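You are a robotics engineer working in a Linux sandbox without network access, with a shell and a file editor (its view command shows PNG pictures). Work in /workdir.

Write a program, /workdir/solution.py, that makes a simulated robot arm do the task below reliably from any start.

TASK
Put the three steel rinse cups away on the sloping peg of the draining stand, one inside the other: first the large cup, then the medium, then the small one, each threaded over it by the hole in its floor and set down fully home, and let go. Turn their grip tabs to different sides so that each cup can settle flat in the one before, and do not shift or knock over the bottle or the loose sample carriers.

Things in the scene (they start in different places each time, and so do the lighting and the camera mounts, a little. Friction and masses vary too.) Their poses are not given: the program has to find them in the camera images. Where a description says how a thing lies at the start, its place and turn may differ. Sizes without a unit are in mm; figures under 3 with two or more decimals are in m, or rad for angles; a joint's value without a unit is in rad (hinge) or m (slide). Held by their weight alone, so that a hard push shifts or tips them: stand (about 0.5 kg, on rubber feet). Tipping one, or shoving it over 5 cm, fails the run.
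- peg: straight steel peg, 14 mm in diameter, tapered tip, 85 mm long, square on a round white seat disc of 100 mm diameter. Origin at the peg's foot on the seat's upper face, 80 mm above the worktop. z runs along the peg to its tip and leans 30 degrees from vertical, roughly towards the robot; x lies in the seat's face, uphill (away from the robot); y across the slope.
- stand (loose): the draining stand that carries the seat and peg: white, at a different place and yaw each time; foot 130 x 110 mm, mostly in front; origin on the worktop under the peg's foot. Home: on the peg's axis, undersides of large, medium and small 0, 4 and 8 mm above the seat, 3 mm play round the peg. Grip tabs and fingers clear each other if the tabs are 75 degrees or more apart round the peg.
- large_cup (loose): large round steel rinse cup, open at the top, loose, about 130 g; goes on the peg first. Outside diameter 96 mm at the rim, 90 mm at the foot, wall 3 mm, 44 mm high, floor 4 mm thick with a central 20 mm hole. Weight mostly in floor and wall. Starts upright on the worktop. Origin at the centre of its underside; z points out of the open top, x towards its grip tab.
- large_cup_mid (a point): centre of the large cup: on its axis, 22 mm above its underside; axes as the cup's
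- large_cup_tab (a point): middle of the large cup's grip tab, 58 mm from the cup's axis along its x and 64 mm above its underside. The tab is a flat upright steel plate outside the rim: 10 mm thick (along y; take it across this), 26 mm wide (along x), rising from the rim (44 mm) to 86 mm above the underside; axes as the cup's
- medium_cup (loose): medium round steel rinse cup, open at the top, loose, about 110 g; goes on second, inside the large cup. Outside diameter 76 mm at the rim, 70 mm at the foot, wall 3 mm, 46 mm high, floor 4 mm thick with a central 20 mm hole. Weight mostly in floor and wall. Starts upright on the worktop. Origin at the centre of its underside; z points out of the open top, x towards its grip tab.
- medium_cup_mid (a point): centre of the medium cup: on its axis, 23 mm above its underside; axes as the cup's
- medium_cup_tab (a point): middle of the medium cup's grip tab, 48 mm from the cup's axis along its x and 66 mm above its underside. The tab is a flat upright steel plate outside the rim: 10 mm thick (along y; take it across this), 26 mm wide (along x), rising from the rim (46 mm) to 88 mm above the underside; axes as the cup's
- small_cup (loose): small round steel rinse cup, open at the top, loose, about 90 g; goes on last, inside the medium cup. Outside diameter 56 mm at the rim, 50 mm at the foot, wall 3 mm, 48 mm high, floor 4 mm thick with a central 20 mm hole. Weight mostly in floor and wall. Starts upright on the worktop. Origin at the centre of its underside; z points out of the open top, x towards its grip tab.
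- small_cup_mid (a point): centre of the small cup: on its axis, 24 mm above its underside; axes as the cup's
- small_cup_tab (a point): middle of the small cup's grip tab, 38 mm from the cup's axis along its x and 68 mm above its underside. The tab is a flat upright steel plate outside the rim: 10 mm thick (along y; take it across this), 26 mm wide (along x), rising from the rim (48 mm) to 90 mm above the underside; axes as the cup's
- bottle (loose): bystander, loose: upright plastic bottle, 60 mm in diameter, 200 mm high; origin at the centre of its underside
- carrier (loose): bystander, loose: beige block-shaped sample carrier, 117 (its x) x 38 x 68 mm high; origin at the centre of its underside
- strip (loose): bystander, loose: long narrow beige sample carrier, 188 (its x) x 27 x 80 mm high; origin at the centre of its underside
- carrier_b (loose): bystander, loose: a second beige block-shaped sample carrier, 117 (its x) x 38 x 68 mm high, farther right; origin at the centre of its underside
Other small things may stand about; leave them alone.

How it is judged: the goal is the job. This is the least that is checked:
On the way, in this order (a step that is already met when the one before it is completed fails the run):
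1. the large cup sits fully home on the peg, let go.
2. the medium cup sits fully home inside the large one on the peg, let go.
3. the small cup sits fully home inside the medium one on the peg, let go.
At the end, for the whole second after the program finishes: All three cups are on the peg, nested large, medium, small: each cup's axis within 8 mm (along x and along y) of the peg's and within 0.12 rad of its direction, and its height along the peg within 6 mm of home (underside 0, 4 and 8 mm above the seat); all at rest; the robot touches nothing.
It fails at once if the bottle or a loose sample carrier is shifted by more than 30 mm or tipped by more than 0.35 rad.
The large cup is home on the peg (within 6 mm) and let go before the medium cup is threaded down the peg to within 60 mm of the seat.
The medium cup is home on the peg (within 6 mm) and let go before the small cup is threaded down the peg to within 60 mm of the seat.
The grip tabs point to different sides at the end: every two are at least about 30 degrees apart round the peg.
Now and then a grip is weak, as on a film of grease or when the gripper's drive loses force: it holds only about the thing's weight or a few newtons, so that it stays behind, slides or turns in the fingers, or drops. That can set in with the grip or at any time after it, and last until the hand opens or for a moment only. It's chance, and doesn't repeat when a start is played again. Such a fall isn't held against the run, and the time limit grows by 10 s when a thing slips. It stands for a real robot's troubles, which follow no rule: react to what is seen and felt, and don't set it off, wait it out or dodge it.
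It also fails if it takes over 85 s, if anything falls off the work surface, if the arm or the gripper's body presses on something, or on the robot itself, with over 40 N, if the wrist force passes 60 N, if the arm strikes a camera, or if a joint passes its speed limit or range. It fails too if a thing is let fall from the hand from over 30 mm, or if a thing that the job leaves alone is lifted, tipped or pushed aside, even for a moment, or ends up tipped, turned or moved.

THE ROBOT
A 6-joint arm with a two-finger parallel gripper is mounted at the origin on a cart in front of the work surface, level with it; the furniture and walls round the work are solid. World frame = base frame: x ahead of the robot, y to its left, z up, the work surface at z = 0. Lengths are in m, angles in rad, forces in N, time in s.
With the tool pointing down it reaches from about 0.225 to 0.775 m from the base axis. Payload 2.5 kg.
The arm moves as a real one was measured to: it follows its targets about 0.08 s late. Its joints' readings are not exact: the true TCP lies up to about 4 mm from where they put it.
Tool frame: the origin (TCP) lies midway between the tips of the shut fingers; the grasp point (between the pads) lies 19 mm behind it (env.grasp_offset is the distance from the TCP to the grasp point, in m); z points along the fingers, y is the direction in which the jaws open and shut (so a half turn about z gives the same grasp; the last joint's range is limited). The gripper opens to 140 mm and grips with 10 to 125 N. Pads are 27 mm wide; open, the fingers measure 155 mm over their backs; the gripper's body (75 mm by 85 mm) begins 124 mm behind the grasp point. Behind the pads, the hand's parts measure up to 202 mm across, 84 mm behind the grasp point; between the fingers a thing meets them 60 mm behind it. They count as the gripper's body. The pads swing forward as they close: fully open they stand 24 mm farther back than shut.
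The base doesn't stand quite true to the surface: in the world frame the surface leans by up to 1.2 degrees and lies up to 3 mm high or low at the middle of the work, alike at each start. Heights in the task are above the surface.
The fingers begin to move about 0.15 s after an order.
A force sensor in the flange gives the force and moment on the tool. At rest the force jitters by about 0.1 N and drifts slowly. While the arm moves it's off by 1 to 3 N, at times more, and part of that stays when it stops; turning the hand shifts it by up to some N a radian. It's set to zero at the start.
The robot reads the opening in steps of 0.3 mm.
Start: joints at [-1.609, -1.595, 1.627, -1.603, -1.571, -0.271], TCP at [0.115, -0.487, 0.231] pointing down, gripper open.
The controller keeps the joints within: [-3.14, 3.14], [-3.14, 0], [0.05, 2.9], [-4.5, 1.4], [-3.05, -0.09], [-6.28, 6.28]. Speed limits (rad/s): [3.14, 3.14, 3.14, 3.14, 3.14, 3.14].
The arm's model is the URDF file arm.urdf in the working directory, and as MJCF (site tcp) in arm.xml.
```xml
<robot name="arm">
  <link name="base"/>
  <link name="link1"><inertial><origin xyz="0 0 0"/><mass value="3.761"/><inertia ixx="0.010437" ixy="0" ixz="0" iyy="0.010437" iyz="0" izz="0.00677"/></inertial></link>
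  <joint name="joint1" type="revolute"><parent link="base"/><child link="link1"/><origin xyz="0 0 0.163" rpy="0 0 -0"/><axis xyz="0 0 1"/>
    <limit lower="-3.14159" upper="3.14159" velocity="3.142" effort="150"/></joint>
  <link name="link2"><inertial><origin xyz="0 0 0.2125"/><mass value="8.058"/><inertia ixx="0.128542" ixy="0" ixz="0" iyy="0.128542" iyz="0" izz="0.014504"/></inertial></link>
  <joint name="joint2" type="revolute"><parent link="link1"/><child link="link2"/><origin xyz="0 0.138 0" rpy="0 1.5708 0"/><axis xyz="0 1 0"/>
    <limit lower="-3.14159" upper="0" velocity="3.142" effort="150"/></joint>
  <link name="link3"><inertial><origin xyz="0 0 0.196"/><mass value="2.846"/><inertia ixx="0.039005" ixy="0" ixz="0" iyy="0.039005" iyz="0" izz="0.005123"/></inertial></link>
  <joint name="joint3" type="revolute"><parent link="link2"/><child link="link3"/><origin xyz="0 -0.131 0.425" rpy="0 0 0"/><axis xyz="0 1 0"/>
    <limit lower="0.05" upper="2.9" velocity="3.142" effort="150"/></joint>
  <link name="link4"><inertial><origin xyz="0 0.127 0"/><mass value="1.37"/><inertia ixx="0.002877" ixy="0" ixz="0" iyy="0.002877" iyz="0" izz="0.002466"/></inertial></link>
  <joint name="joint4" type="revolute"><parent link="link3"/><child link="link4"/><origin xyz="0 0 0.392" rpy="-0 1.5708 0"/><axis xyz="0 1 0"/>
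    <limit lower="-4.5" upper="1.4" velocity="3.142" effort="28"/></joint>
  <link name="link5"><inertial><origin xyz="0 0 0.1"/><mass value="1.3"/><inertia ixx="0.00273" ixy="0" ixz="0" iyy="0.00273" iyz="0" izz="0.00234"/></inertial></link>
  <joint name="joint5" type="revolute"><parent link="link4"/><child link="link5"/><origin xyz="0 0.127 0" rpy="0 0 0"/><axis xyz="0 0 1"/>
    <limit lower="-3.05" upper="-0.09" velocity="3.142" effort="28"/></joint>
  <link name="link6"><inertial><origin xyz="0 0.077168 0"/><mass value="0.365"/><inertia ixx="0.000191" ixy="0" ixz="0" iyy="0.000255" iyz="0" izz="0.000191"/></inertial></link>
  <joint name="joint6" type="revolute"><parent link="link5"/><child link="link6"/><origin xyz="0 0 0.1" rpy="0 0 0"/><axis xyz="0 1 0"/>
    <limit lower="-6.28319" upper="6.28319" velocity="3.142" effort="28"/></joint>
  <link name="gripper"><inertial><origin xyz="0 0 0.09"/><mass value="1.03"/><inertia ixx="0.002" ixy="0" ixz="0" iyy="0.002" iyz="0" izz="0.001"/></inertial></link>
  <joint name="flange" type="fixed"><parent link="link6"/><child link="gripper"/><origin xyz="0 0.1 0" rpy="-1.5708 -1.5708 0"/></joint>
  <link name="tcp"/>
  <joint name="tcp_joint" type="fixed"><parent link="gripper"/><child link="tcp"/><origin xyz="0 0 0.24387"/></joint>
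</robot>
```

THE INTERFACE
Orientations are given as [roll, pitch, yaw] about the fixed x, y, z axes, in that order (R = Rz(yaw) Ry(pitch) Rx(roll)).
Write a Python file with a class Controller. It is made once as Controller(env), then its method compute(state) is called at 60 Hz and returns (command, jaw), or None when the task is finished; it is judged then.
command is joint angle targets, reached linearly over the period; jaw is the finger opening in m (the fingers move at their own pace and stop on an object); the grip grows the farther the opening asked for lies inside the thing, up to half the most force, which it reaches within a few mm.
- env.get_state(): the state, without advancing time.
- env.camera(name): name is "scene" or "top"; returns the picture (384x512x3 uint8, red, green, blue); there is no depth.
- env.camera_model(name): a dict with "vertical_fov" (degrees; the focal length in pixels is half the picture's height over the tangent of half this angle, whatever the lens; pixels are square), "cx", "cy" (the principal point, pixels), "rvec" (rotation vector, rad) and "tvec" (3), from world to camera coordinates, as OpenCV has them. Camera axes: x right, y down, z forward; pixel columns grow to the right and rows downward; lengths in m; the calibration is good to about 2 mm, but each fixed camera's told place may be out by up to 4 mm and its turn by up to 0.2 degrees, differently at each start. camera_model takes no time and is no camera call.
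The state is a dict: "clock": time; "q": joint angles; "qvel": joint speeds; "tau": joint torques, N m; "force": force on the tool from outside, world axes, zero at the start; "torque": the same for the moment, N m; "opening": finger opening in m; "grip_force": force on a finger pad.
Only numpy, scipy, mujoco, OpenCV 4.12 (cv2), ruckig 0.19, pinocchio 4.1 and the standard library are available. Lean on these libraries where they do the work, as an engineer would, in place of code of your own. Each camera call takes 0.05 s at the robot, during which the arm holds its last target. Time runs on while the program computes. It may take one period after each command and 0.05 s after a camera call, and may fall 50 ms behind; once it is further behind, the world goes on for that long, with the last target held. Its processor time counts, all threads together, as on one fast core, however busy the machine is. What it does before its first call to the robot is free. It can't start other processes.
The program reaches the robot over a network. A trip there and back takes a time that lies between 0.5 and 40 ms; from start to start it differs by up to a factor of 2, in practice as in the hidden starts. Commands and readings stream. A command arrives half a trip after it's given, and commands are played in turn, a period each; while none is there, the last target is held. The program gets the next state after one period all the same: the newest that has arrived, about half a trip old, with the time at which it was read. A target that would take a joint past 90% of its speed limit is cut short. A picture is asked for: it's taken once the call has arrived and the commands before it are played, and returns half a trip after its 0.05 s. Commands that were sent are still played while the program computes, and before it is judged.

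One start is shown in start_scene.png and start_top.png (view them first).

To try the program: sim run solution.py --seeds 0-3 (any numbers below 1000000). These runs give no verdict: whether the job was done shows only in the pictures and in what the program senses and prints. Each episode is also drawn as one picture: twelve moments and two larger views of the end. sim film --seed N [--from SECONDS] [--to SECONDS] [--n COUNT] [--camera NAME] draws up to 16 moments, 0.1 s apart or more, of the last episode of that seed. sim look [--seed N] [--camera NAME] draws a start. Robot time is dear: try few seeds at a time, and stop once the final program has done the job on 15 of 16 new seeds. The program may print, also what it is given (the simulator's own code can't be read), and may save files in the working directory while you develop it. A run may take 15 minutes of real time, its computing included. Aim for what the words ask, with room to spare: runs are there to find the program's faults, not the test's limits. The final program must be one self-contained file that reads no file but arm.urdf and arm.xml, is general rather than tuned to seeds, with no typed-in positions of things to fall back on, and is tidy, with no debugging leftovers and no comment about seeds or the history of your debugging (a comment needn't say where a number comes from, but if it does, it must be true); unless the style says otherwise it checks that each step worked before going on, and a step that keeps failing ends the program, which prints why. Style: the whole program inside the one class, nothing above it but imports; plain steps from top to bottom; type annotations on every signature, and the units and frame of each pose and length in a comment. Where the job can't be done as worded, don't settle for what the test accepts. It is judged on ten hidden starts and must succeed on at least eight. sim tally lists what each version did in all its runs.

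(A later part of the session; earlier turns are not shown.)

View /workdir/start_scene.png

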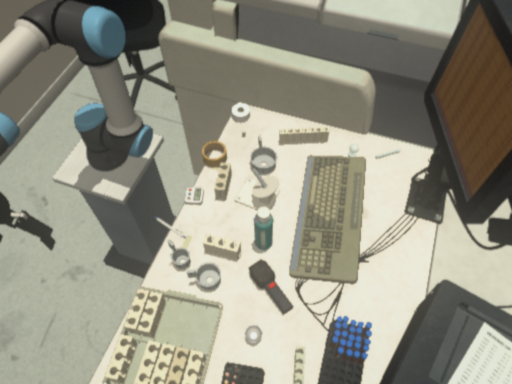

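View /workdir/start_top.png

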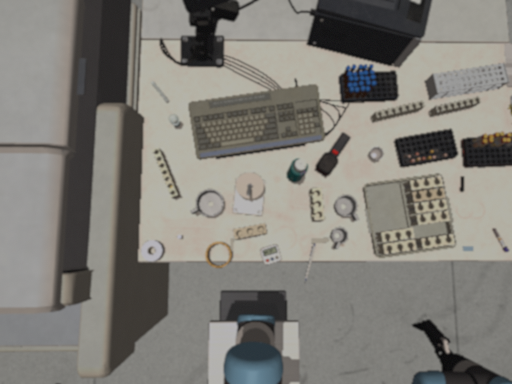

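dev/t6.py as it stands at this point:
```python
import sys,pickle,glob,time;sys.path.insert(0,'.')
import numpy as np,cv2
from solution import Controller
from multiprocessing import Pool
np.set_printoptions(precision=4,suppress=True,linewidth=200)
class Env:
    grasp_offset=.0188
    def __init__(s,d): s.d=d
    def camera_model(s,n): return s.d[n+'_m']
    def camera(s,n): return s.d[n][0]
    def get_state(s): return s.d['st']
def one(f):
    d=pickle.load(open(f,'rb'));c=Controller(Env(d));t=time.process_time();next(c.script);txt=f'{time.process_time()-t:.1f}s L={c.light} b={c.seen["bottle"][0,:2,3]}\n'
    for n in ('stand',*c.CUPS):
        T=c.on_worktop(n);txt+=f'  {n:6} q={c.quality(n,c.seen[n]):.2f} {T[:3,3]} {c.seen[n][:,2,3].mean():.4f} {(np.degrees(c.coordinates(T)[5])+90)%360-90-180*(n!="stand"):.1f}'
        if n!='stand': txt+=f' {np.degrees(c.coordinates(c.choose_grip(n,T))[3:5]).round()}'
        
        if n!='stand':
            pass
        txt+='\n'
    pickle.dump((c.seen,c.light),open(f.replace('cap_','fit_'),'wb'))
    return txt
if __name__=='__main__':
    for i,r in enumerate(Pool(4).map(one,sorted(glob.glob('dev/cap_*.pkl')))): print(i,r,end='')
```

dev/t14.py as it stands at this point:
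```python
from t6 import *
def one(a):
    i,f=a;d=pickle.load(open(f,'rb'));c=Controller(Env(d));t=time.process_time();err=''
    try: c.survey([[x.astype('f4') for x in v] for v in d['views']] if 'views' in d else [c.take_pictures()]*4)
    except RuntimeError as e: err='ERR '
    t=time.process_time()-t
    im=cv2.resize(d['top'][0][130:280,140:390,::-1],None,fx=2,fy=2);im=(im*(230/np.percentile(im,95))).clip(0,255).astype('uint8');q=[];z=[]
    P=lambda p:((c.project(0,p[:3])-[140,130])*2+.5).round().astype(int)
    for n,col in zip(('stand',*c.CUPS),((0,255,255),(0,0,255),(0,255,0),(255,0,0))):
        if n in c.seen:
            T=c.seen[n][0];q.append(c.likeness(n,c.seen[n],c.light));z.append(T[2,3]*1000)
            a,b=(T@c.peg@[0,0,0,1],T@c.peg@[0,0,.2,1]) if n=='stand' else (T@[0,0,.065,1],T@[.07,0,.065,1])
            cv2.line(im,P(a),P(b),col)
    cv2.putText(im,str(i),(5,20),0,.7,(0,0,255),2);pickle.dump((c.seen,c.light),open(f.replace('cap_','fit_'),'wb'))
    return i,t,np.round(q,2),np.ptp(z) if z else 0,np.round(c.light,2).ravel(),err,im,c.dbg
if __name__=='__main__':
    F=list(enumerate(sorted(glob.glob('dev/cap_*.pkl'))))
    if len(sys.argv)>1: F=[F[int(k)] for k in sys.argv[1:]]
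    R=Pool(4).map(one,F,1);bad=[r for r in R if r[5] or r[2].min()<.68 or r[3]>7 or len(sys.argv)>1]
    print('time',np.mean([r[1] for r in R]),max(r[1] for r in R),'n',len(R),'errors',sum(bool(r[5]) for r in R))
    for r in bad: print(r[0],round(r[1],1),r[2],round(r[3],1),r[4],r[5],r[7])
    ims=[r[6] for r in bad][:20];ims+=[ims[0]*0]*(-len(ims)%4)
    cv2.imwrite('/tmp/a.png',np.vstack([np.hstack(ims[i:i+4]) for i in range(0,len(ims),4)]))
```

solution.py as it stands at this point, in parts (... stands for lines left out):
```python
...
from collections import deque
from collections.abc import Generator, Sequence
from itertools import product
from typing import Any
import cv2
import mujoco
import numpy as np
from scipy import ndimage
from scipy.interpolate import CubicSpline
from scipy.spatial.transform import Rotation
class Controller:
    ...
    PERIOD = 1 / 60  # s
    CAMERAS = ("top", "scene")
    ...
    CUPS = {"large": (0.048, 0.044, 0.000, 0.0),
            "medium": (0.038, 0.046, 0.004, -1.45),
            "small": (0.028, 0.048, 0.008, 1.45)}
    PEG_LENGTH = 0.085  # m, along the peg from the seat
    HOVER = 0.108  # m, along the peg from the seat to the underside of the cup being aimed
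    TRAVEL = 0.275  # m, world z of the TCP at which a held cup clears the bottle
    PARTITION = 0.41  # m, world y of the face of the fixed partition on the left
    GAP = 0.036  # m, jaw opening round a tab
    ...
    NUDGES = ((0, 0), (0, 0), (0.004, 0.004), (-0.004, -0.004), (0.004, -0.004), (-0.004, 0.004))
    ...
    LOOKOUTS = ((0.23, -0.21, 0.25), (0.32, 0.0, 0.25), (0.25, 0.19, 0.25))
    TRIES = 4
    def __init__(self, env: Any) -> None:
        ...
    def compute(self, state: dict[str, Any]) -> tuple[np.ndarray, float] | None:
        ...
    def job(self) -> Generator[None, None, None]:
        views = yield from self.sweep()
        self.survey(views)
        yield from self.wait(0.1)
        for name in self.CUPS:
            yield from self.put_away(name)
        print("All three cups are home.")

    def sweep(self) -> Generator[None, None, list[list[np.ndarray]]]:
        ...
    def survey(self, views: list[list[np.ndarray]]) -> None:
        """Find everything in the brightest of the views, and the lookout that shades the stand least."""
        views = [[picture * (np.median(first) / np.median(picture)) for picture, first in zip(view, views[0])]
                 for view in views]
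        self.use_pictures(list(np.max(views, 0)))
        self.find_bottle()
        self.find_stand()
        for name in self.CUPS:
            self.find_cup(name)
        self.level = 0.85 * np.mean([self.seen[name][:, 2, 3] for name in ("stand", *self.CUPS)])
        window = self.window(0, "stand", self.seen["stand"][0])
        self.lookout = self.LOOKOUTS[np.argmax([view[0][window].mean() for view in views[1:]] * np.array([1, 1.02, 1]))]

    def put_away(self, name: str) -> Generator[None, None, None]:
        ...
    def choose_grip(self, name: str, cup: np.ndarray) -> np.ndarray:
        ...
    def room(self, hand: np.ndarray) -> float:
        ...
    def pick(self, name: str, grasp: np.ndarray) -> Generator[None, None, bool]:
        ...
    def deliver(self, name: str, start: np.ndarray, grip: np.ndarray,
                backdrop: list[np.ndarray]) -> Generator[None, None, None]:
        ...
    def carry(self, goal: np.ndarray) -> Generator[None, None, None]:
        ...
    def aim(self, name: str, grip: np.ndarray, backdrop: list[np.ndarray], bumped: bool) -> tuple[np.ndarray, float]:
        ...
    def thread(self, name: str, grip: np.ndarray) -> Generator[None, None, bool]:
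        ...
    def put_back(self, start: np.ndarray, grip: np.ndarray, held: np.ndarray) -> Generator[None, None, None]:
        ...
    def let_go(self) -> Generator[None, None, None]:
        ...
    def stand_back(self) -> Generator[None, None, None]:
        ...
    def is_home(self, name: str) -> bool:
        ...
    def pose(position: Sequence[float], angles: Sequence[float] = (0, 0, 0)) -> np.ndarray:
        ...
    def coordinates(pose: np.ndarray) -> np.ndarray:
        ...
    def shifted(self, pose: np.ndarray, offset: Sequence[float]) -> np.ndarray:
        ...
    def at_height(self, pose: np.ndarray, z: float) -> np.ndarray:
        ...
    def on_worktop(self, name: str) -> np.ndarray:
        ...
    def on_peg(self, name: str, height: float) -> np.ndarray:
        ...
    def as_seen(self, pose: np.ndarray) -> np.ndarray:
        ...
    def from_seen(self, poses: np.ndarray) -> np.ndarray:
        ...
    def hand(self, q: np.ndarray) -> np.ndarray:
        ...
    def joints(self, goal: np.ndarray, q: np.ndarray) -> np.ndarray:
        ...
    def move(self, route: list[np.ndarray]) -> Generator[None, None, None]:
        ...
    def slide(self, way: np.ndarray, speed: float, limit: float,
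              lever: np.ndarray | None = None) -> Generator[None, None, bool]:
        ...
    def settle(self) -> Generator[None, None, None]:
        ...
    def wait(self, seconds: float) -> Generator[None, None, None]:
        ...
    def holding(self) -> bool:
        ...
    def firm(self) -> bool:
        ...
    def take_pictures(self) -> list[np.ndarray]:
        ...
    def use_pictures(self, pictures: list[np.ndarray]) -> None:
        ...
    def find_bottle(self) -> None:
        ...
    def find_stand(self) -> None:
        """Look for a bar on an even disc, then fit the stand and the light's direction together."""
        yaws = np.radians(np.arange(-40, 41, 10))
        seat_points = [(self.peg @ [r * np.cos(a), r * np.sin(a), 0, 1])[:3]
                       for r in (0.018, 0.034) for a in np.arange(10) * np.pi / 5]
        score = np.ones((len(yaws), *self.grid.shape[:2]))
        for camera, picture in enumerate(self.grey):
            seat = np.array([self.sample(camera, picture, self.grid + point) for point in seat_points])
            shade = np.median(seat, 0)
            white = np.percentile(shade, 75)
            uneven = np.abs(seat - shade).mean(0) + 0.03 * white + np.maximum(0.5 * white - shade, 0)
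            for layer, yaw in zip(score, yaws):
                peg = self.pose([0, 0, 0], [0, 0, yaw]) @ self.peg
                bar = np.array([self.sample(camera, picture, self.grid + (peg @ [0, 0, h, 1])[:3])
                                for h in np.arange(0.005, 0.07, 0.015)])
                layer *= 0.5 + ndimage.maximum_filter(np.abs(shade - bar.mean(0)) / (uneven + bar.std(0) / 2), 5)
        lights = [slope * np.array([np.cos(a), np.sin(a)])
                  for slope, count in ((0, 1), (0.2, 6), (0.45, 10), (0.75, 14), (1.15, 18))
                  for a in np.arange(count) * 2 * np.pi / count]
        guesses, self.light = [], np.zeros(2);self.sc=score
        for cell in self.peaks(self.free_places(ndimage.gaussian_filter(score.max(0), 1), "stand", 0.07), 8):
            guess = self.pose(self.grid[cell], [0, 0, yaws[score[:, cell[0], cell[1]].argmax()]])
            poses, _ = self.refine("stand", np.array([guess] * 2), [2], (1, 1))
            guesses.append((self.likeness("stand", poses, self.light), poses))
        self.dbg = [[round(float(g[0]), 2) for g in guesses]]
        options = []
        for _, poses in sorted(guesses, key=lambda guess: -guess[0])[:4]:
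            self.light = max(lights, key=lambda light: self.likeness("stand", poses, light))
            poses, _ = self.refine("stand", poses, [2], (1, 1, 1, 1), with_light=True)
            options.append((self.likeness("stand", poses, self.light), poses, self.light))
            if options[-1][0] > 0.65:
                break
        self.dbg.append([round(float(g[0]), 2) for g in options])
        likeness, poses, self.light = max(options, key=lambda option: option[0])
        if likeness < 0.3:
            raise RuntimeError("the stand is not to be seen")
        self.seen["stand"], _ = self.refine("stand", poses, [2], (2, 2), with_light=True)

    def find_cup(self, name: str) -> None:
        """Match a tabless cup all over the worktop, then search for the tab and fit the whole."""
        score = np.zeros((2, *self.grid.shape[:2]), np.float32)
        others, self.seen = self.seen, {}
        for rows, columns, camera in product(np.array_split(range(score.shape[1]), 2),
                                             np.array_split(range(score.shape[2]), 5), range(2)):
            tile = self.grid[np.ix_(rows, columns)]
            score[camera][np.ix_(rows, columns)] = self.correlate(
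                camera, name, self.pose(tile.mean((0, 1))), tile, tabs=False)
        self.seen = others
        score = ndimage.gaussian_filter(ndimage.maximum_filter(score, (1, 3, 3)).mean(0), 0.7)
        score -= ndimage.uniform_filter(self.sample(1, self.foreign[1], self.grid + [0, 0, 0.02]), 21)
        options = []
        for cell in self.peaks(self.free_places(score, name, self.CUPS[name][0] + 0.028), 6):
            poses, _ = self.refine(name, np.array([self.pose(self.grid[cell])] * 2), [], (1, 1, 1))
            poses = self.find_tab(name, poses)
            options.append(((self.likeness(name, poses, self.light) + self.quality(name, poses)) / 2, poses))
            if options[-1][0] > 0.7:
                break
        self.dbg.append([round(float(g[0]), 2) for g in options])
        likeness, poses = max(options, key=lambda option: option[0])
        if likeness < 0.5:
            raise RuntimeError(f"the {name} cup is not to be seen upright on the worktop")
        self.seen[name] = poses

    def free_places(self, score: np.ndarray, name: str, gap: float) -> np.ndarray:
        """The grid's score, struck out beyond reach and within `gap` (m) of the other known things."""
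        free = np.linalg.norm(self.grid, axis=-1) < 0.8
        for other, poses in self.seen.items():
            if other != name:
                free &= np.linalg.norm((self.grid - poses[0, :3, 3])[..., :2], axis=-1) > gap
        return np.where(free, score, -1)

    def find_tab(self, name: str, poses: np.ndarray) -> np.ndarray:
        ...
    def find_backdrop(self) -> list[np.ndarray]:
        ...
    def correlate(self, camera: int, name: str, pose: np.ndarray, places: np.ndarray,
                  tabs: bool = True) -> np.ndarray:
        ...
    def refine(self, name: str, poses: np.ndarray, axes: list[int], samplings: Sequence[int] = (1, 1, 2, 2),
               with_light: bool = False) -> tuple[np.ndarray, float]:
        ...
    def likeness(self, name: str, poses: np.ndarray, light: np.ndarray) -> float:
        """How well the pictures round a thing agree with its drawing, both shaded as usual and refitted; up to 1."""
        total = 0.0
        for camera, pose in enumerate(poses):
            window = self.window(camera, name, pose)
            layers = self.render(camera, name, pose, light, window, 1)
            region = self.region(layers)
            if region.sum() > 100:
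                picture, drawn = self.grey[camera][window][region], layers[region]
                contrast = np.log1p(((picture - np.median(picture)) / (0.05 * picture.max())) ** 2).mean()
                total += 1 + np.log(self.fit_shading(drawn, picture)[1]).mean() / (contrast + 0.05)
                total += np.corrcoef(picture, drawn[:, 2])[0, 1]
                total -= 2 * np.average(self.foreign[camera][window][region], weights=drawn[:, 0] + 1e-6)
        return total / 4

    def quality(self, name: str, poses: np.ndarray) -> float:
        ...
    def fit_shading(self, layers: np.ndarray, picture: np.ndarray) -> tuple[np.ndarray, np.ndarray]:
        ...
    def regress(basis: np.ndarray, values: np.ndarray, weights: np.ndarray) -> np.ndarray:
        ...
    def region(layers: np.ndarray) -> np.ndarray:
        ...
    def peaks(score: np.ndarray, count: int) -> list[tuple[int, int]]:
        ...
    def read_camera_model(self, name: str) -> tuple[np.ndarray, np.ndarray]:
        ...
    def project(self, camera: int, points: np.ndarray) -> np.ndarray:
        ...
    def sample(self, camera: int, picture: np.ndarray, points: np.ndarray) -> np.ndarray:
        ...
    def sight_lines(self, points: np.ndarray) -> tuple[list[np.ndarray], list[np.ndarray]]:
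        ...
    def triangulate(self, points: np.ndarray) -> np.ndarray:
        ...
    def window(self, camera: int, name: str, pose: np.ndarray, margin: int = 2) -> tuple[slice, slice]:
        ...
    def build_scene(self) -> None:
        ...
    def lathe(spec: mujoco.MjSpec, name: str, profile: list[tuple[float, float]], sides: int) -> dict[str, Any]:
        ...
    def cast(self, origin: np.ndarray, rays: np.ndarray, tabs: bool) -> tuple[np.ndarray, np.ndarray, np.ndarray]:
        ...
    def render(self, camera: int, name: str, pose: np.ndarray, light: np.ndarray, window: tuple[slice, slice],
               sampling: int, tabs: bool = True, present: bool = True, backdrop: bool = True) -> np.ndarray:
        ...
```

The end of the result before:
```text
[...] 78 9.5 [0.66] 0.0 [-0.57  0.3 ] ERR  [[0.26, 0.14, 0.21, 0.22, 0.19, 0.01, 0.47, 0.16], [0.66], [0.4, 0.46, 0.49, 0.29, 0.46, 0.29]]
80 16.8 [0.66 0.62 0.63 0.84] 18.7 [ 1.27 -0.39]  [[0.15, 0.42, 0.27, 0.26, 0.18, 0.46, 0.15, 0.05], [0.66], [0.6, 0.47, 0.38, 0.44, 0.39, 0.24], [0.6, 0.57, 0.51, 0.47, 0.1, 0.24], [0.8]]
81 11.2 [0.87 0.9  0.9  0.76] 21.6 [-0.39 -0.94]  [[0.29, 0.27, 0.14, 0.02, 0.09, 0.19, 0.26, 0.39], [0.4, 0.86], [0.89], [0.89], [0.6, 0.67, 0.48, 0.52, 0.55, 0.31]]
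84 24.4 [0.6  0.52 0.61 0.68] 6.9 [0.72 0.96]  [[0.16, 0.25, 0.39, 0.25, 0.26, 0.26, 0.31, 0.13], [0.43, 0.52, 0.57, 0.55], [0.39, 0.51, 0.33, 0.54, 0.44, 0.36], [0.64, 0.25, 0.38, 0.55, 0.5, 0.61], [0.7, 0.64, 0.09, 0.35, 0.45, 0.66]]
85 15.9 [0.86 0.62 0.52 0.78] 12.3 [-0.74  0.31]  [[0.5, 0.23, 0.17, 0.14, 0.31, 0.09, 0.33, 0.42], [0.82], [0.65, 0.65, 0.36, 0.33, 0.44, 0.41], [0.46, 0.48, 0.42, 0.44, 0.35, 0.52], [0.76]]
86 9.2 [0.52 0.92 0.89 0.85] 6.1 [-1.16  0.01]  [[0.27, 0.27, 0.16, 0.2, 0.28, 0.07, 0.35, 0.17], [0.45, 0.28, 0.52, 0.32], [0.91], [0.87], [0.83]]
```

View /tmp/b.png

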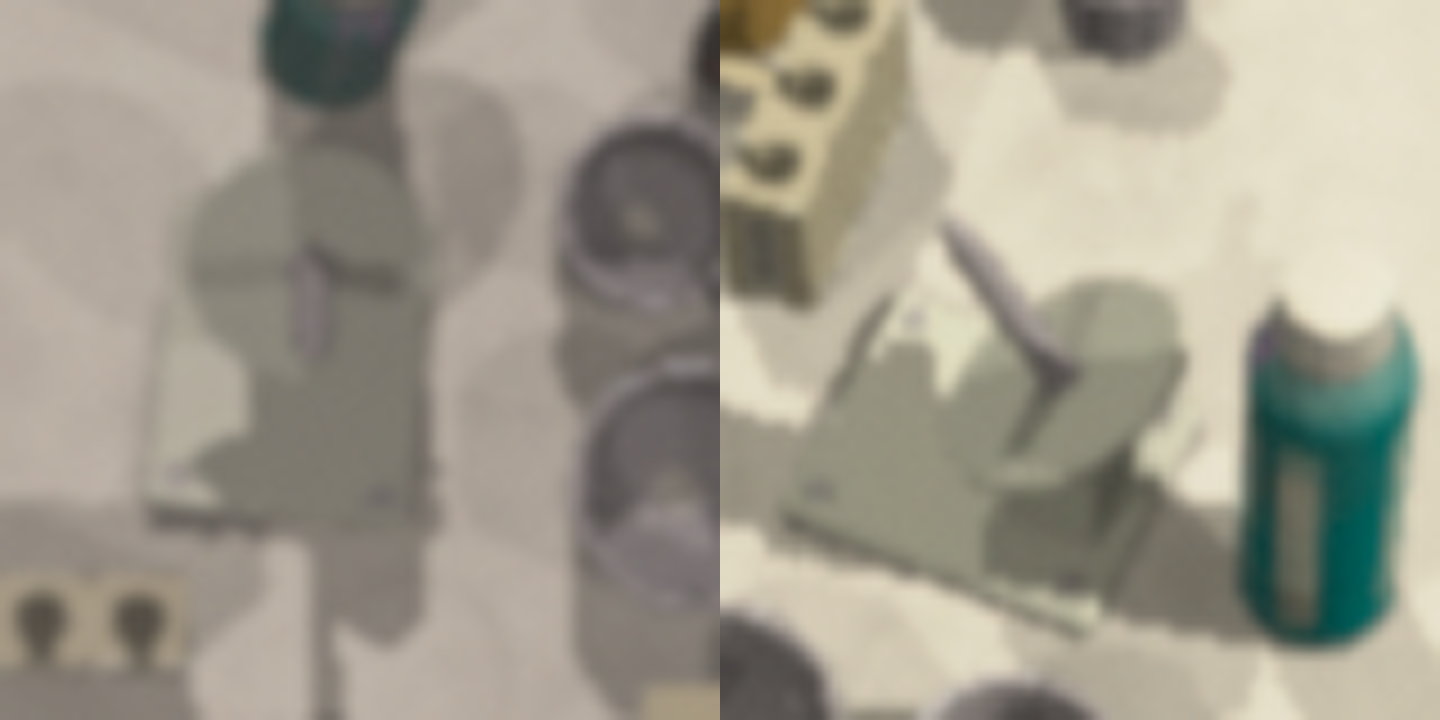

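```bash
cd /workdir; python - <<'E'
s=open('solution.py').read()
def between(a,b,new):
    global s
    i=s.index(a);j=s.index(b,i);s=s[:i]+new+s[j:]
def rep(a,b):
    global s
    assert a in s,a
    s=s.replace(a,b)
rep("np.abs(shade - bar.mean(0))","np.maximum(shade - bar.mean(0), 0)")
rep('''            layers = self.render(camera, name, pose, light, window, 1)
            region = self.region(layers)
            if region.sum() > 100:''','''            layers = self.render(camera, name, pose, light, window, 1, backdrop=False)
            region = self.region(layers)
            if name in self.CUPS:  # a tab may stand out against the dark beyond the worktop's edge
                region &= (self.backdrop[camera][window] > 0.7) | (layers[..., 0] > 0.9)
            if region.sum() > 100:''')
rep('''        for name in self.CUPS:
            self.find_cup(name)
        self.level''','''        # Plain cases first, so that a doubtful cup cannot take another's place.
        for name in [name for name in self.CUPS if not self.search_cup(name, 1, 0.75)]:
            self.find_cup(name)
        self.level''')
rep('''    def find_cup(self, name: str) -> None:
        """Match a tabless cup all over the worktop, then search for the tab and fit the whole."""
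''','''    def find_cup(self, name: str) -> None:
        if not self.search_cup(name, 5, 0.55):
            raise RuntimeError(f"the {name} cup is not to be seen upright on the worktop")

    def search_cup(self, name: str, count: int, needed: float) -> bool:
        """Match a tabless cup all over the worktop and fit the `count` best places; True if one scores `needed`."""
''')
rep("self.CUPS[name][0] + 0.028), 6)","self.CUPS[name][0] + 0.028), count)")
between("        if likeness < 0.5:\n","    def free_places",'''        if likeness >= needed:
            self.seen[name] = poses
        return likeness >= needed

''')
open('solution.py','w').write(s)
E
export OMP_NUM_THREADS=1; python dev/t14.py; cat > dev/t19.py <<'E'
from t6 import *
from scipy import ndimage
for i,f in enumerate(sorted(glob.glob('dev/cap_*.pkl'))):
    d=pickle.load(open(f,'rb'));c=Controller(Env(d));c.use_pictures(list(np.max(d['views'],0).astype('f4')) if 'views' in d else c.take_pictures());c.find_bottle()
    _,L0=pickle.load(open(f.replace('cap_','fit_'),'rb'));b=c.seen['bottle'][0,:3,3]
    s,a=np.meshgrid(np.arange(.3,1.45,.05),np.radians(np.arange(0,360,4)),indexing='ij');u=np.stack([np.cos(a),np.sin(a),0*a],-1);n=u[...,[1,0,2]]*[1,-1,0];L=u*s[...,None];sc=0
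    for k in (0,1):
        S=lambda p:np.log(c.sample(k,c.grey[k],p));M=lambda p:c.sample(k,c.grey[k],p)>.45*np.percentile(c.sample(k,c.grey[k],c.grid),75)
        E=[(b-h*L+sg*n*.02,b-h*L+sg*n*.041) for h in (.05,.08,.11,.14,.16) for sg in (-1,1)]+[(b-.2*L-u*.006,b-.2*L-u*.033)]*3
        sc=sc+np.mean([np.clip(S(o)-S(p),-.15,.25)*M(p) for p,o in E],0)/2
    j=np.unravel_index(sc.argmax(),sc.shape)
    if np.linalg.norm(L0)>.35: print(i,L0.round(2),L[j][:2].round(2),sc.max().round(2),'BAD'*int(np.linalg.norm(L0-L[j][:2])>.25))
E
python dev/t19.py
```

```text
time 7.150795507333337 21.04925364200001 n 87 errors 3
23 14.0 [0.74 0.73 0.64 0.65] 5.5 [-0.73  0.27]  [[0.38, 0.15, 0.03, 0.1, -0.03, 0.17, 0.05, 0.11], [0.71], [0.75], [0.65], [0.62], [0.65, 0.47, 0.48, 0.43, 0.44], [0.62, 0.48, 0.53, 0.5, 0.41]]
27 13.6 [0.31] 0.0 [ 0.76 -0.05] ERR  [[0.01, -0.05, 0.2, 0.18, -0.05, -0.09, 0.01, 0.02], [0.28, 0.31, 0.17, 0.2], [0.26], [0.56], [0.68], [0.26, 0.48, 0.34, 0.33, 0.24]]
39 9.5 [0.84 0.76 0.76 0.74] 8.1 [0.8  0.84]  [[0.45, 0.15, -0.02, 0.07, -0.09, 0.04, -0.05, 0.01], [0.83], [0.73], [0.73], [0.7], [0.73], [0.73], [0.7]]
48 11.9 [0.68 0.61 0.81 0.89] 2.0 [-0.65 -0.21]  [[0.37, 0.07, -0.01, -0.06, 0.11, 0.02, 0.07, 0.0], [0.68], [0.59], [0.79], [0.86], [0.59, 0.4, 0.37, 0.28, 0.32]]
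62 8.3 [0.91 0.9  0.93 0.56] 5.7 [ 0.49 -0.33]  [[0.39, 0.01, 0.08, 0.03, 0.12, 0.38, 0.05, 0.2], [0.89], [0.88], [0.91], [0.59], [0.59, 0.24, 0.43, 0.47, 0.52]]
67 21.0 [0.63 0.55 0.62 0.69] 25.7 [ 1.32 -0.1 ]  [[0.34, 0.32, -0.05, 0.07, -0.02, 0.02, 0.16, 0.05], [0.56, 0.48, 0.34, 0.32], [0.45], [0.5], [0.7], [0.45, 0.45, 0.67, 0.34, 0.46], [0.5, 0.52, 0.44, 0.61, 0.59], [0.7]]
70 17.2 [0.52] 0.0 [-0.35  0.88] ERR  [[0.16, -0.02, 0.13, 0.05, 0.01, -0.01, 0.06, 0.29], [0.5, 0.39, 0.41, 0.27], [0.5], [0.42], [0.41], [0.5, 0.46, 0.44, 0.43, 0.36]]
80 16.0 [0.32 0.82] 5.2 [0.8  0.36] ERR  [[-0.05, 0.02, -0.05, -0.04, -0.02, -0.01, 0.06, 0.11], [0.33, 0.24, 0.3, 0.32], [0.54], [0.57], [0.79], [0.54, 0.28, 0.42, -0.83, 0.46]]
81 10.5 [0.87 0.9  0.9  0.72] 21.6 [-0.39 -0.94]  [[0.29, -0.02, 0.12, -0.09, 0.19, 0.06, -0.02, 0.21], [0.86], [0.89], [0.89], [0.6], [0.6, 0.65, 0.48, 0.52, 0.55]]
84 10.6 [0.56 0.82 0.88 0.92] 6.0 [-1.17 -0.35]  [[0.16, -0.02, 0.26, 0.08, 0.05, 0.14, 0.01, 0.04], [0.55, 0.38, 0.33, 0.48], [0.8], [0.86], [0.9]]
85 11.0 [0.86 0.67 0.9  0.78] 4.5 [-0.74  0.31]  [[0.45, -0.04, 0.15, 0.03, 0.02, 0.09, 0.08, 0.17], [0.82], [0.65], [0.87], [0.76], [0.65, 0.36, 0.37, 0.45, 0.34]]
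86 11.0 [0.52 0.91 0.87 0.85] 6.1 [-1.16  0.01]  [[0.26, 0.07, 0.2, 0.12, 0.17, 0.19, 0.12, 0.13], [0.53, 0.29, 0.31, 0.34], [0.9], [0.86], [0.83]]
1 [0.09 0.56] [0.06 0.6 ] 0.18 
9 [0.78 0.73] [0.46 0.59] 0.21 BAD
16 [0.32 0.26] [0.64 0.4 ] 0.18 BAD
23 [-0.73  0.27] [0.1  0.59] 0.14 BAD
26 [0.34 0.93] [0.25 1.02] 0.19 
27 [ 0.76 -0.05] [1.1 0. ] 0.14 BAD
28 [-0.05  0.43] [-0.05  0.3 ] 0.14 
33 [-0.49 -0.62] [-0.67 -0.74] 0.17 
39 [0.8  0.84] [0.65 0.83] 0.23 
45 [ 0.33 -0.18] [ 0.26 -0.14] 0.18 
48 [-0.65 -0.21] [-0.58 -0.17] 0.19 
49 [-0.08 -0.96] [-0.1  -0.94] 0.23 
51 [-0.09  0.7 ] [-0.13  0.74] 0.23 
56 [1.27 0.16] [0.35 0.19] 0.18 BAD
57 [ 1.04 -0.47] [ 0.96 -0.43] 0.2 
62 [ 0.49 -0.33] [ 0.57 -0.31] 0.19 
67 [ 1.32 -0.1 ] [0.38 0.65] 0.11 BAD
70 [-0.35  0.88] [0.45 0.06] 0.23 BAD
72 [-0.22  1.23] [-0.22  1.23] 0.17 
73 [0.11 0.48] [-0.02  0.5 ] 0.22 
78 [1.16 0.01] [-0.34  1.36] nan BAD
79 [ 0.78 -0.03] [ 0.7  -0.05] 0.22 
80 [0.8  0.36] [1.15 0.08] 0.17 BAD
81 [-0.39 -0.94] [-0.45 -0.78] 0.19 
82 [-1.15  0.41] [-0.29 -0.08] 0.14 BAD
83 [-0.63 -0.19] [-0.58 -0.17] 0.19 
84 [-1.17 -0.35] [0.45 0.03] 0.21 BAD
85 [-0.74  0.31] [ 0.91 -0.41] 0.16 BAD
86 [-1.16  0.01] [-0.95  0.  ] 0.19 
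/workdir/dev/t19.py:8: RuntimeWarning: divide by zero encountered in log
  S=lambda p:np.log(c.sample(k,c.grey[k],p));M=lambda p:c.sample(k,c.grey[k],p)>.45*np.percentile(c.sample(k,c.grey[k],c.grid),75)
/workdir/dev/t19.py:10: RuntimeWarning: invalid value encountered in subtract
  sc=sc+np.mean([np.clip(S(o)-S(p),-.15,.25)*M(p) for p,o in E],0)/2
```

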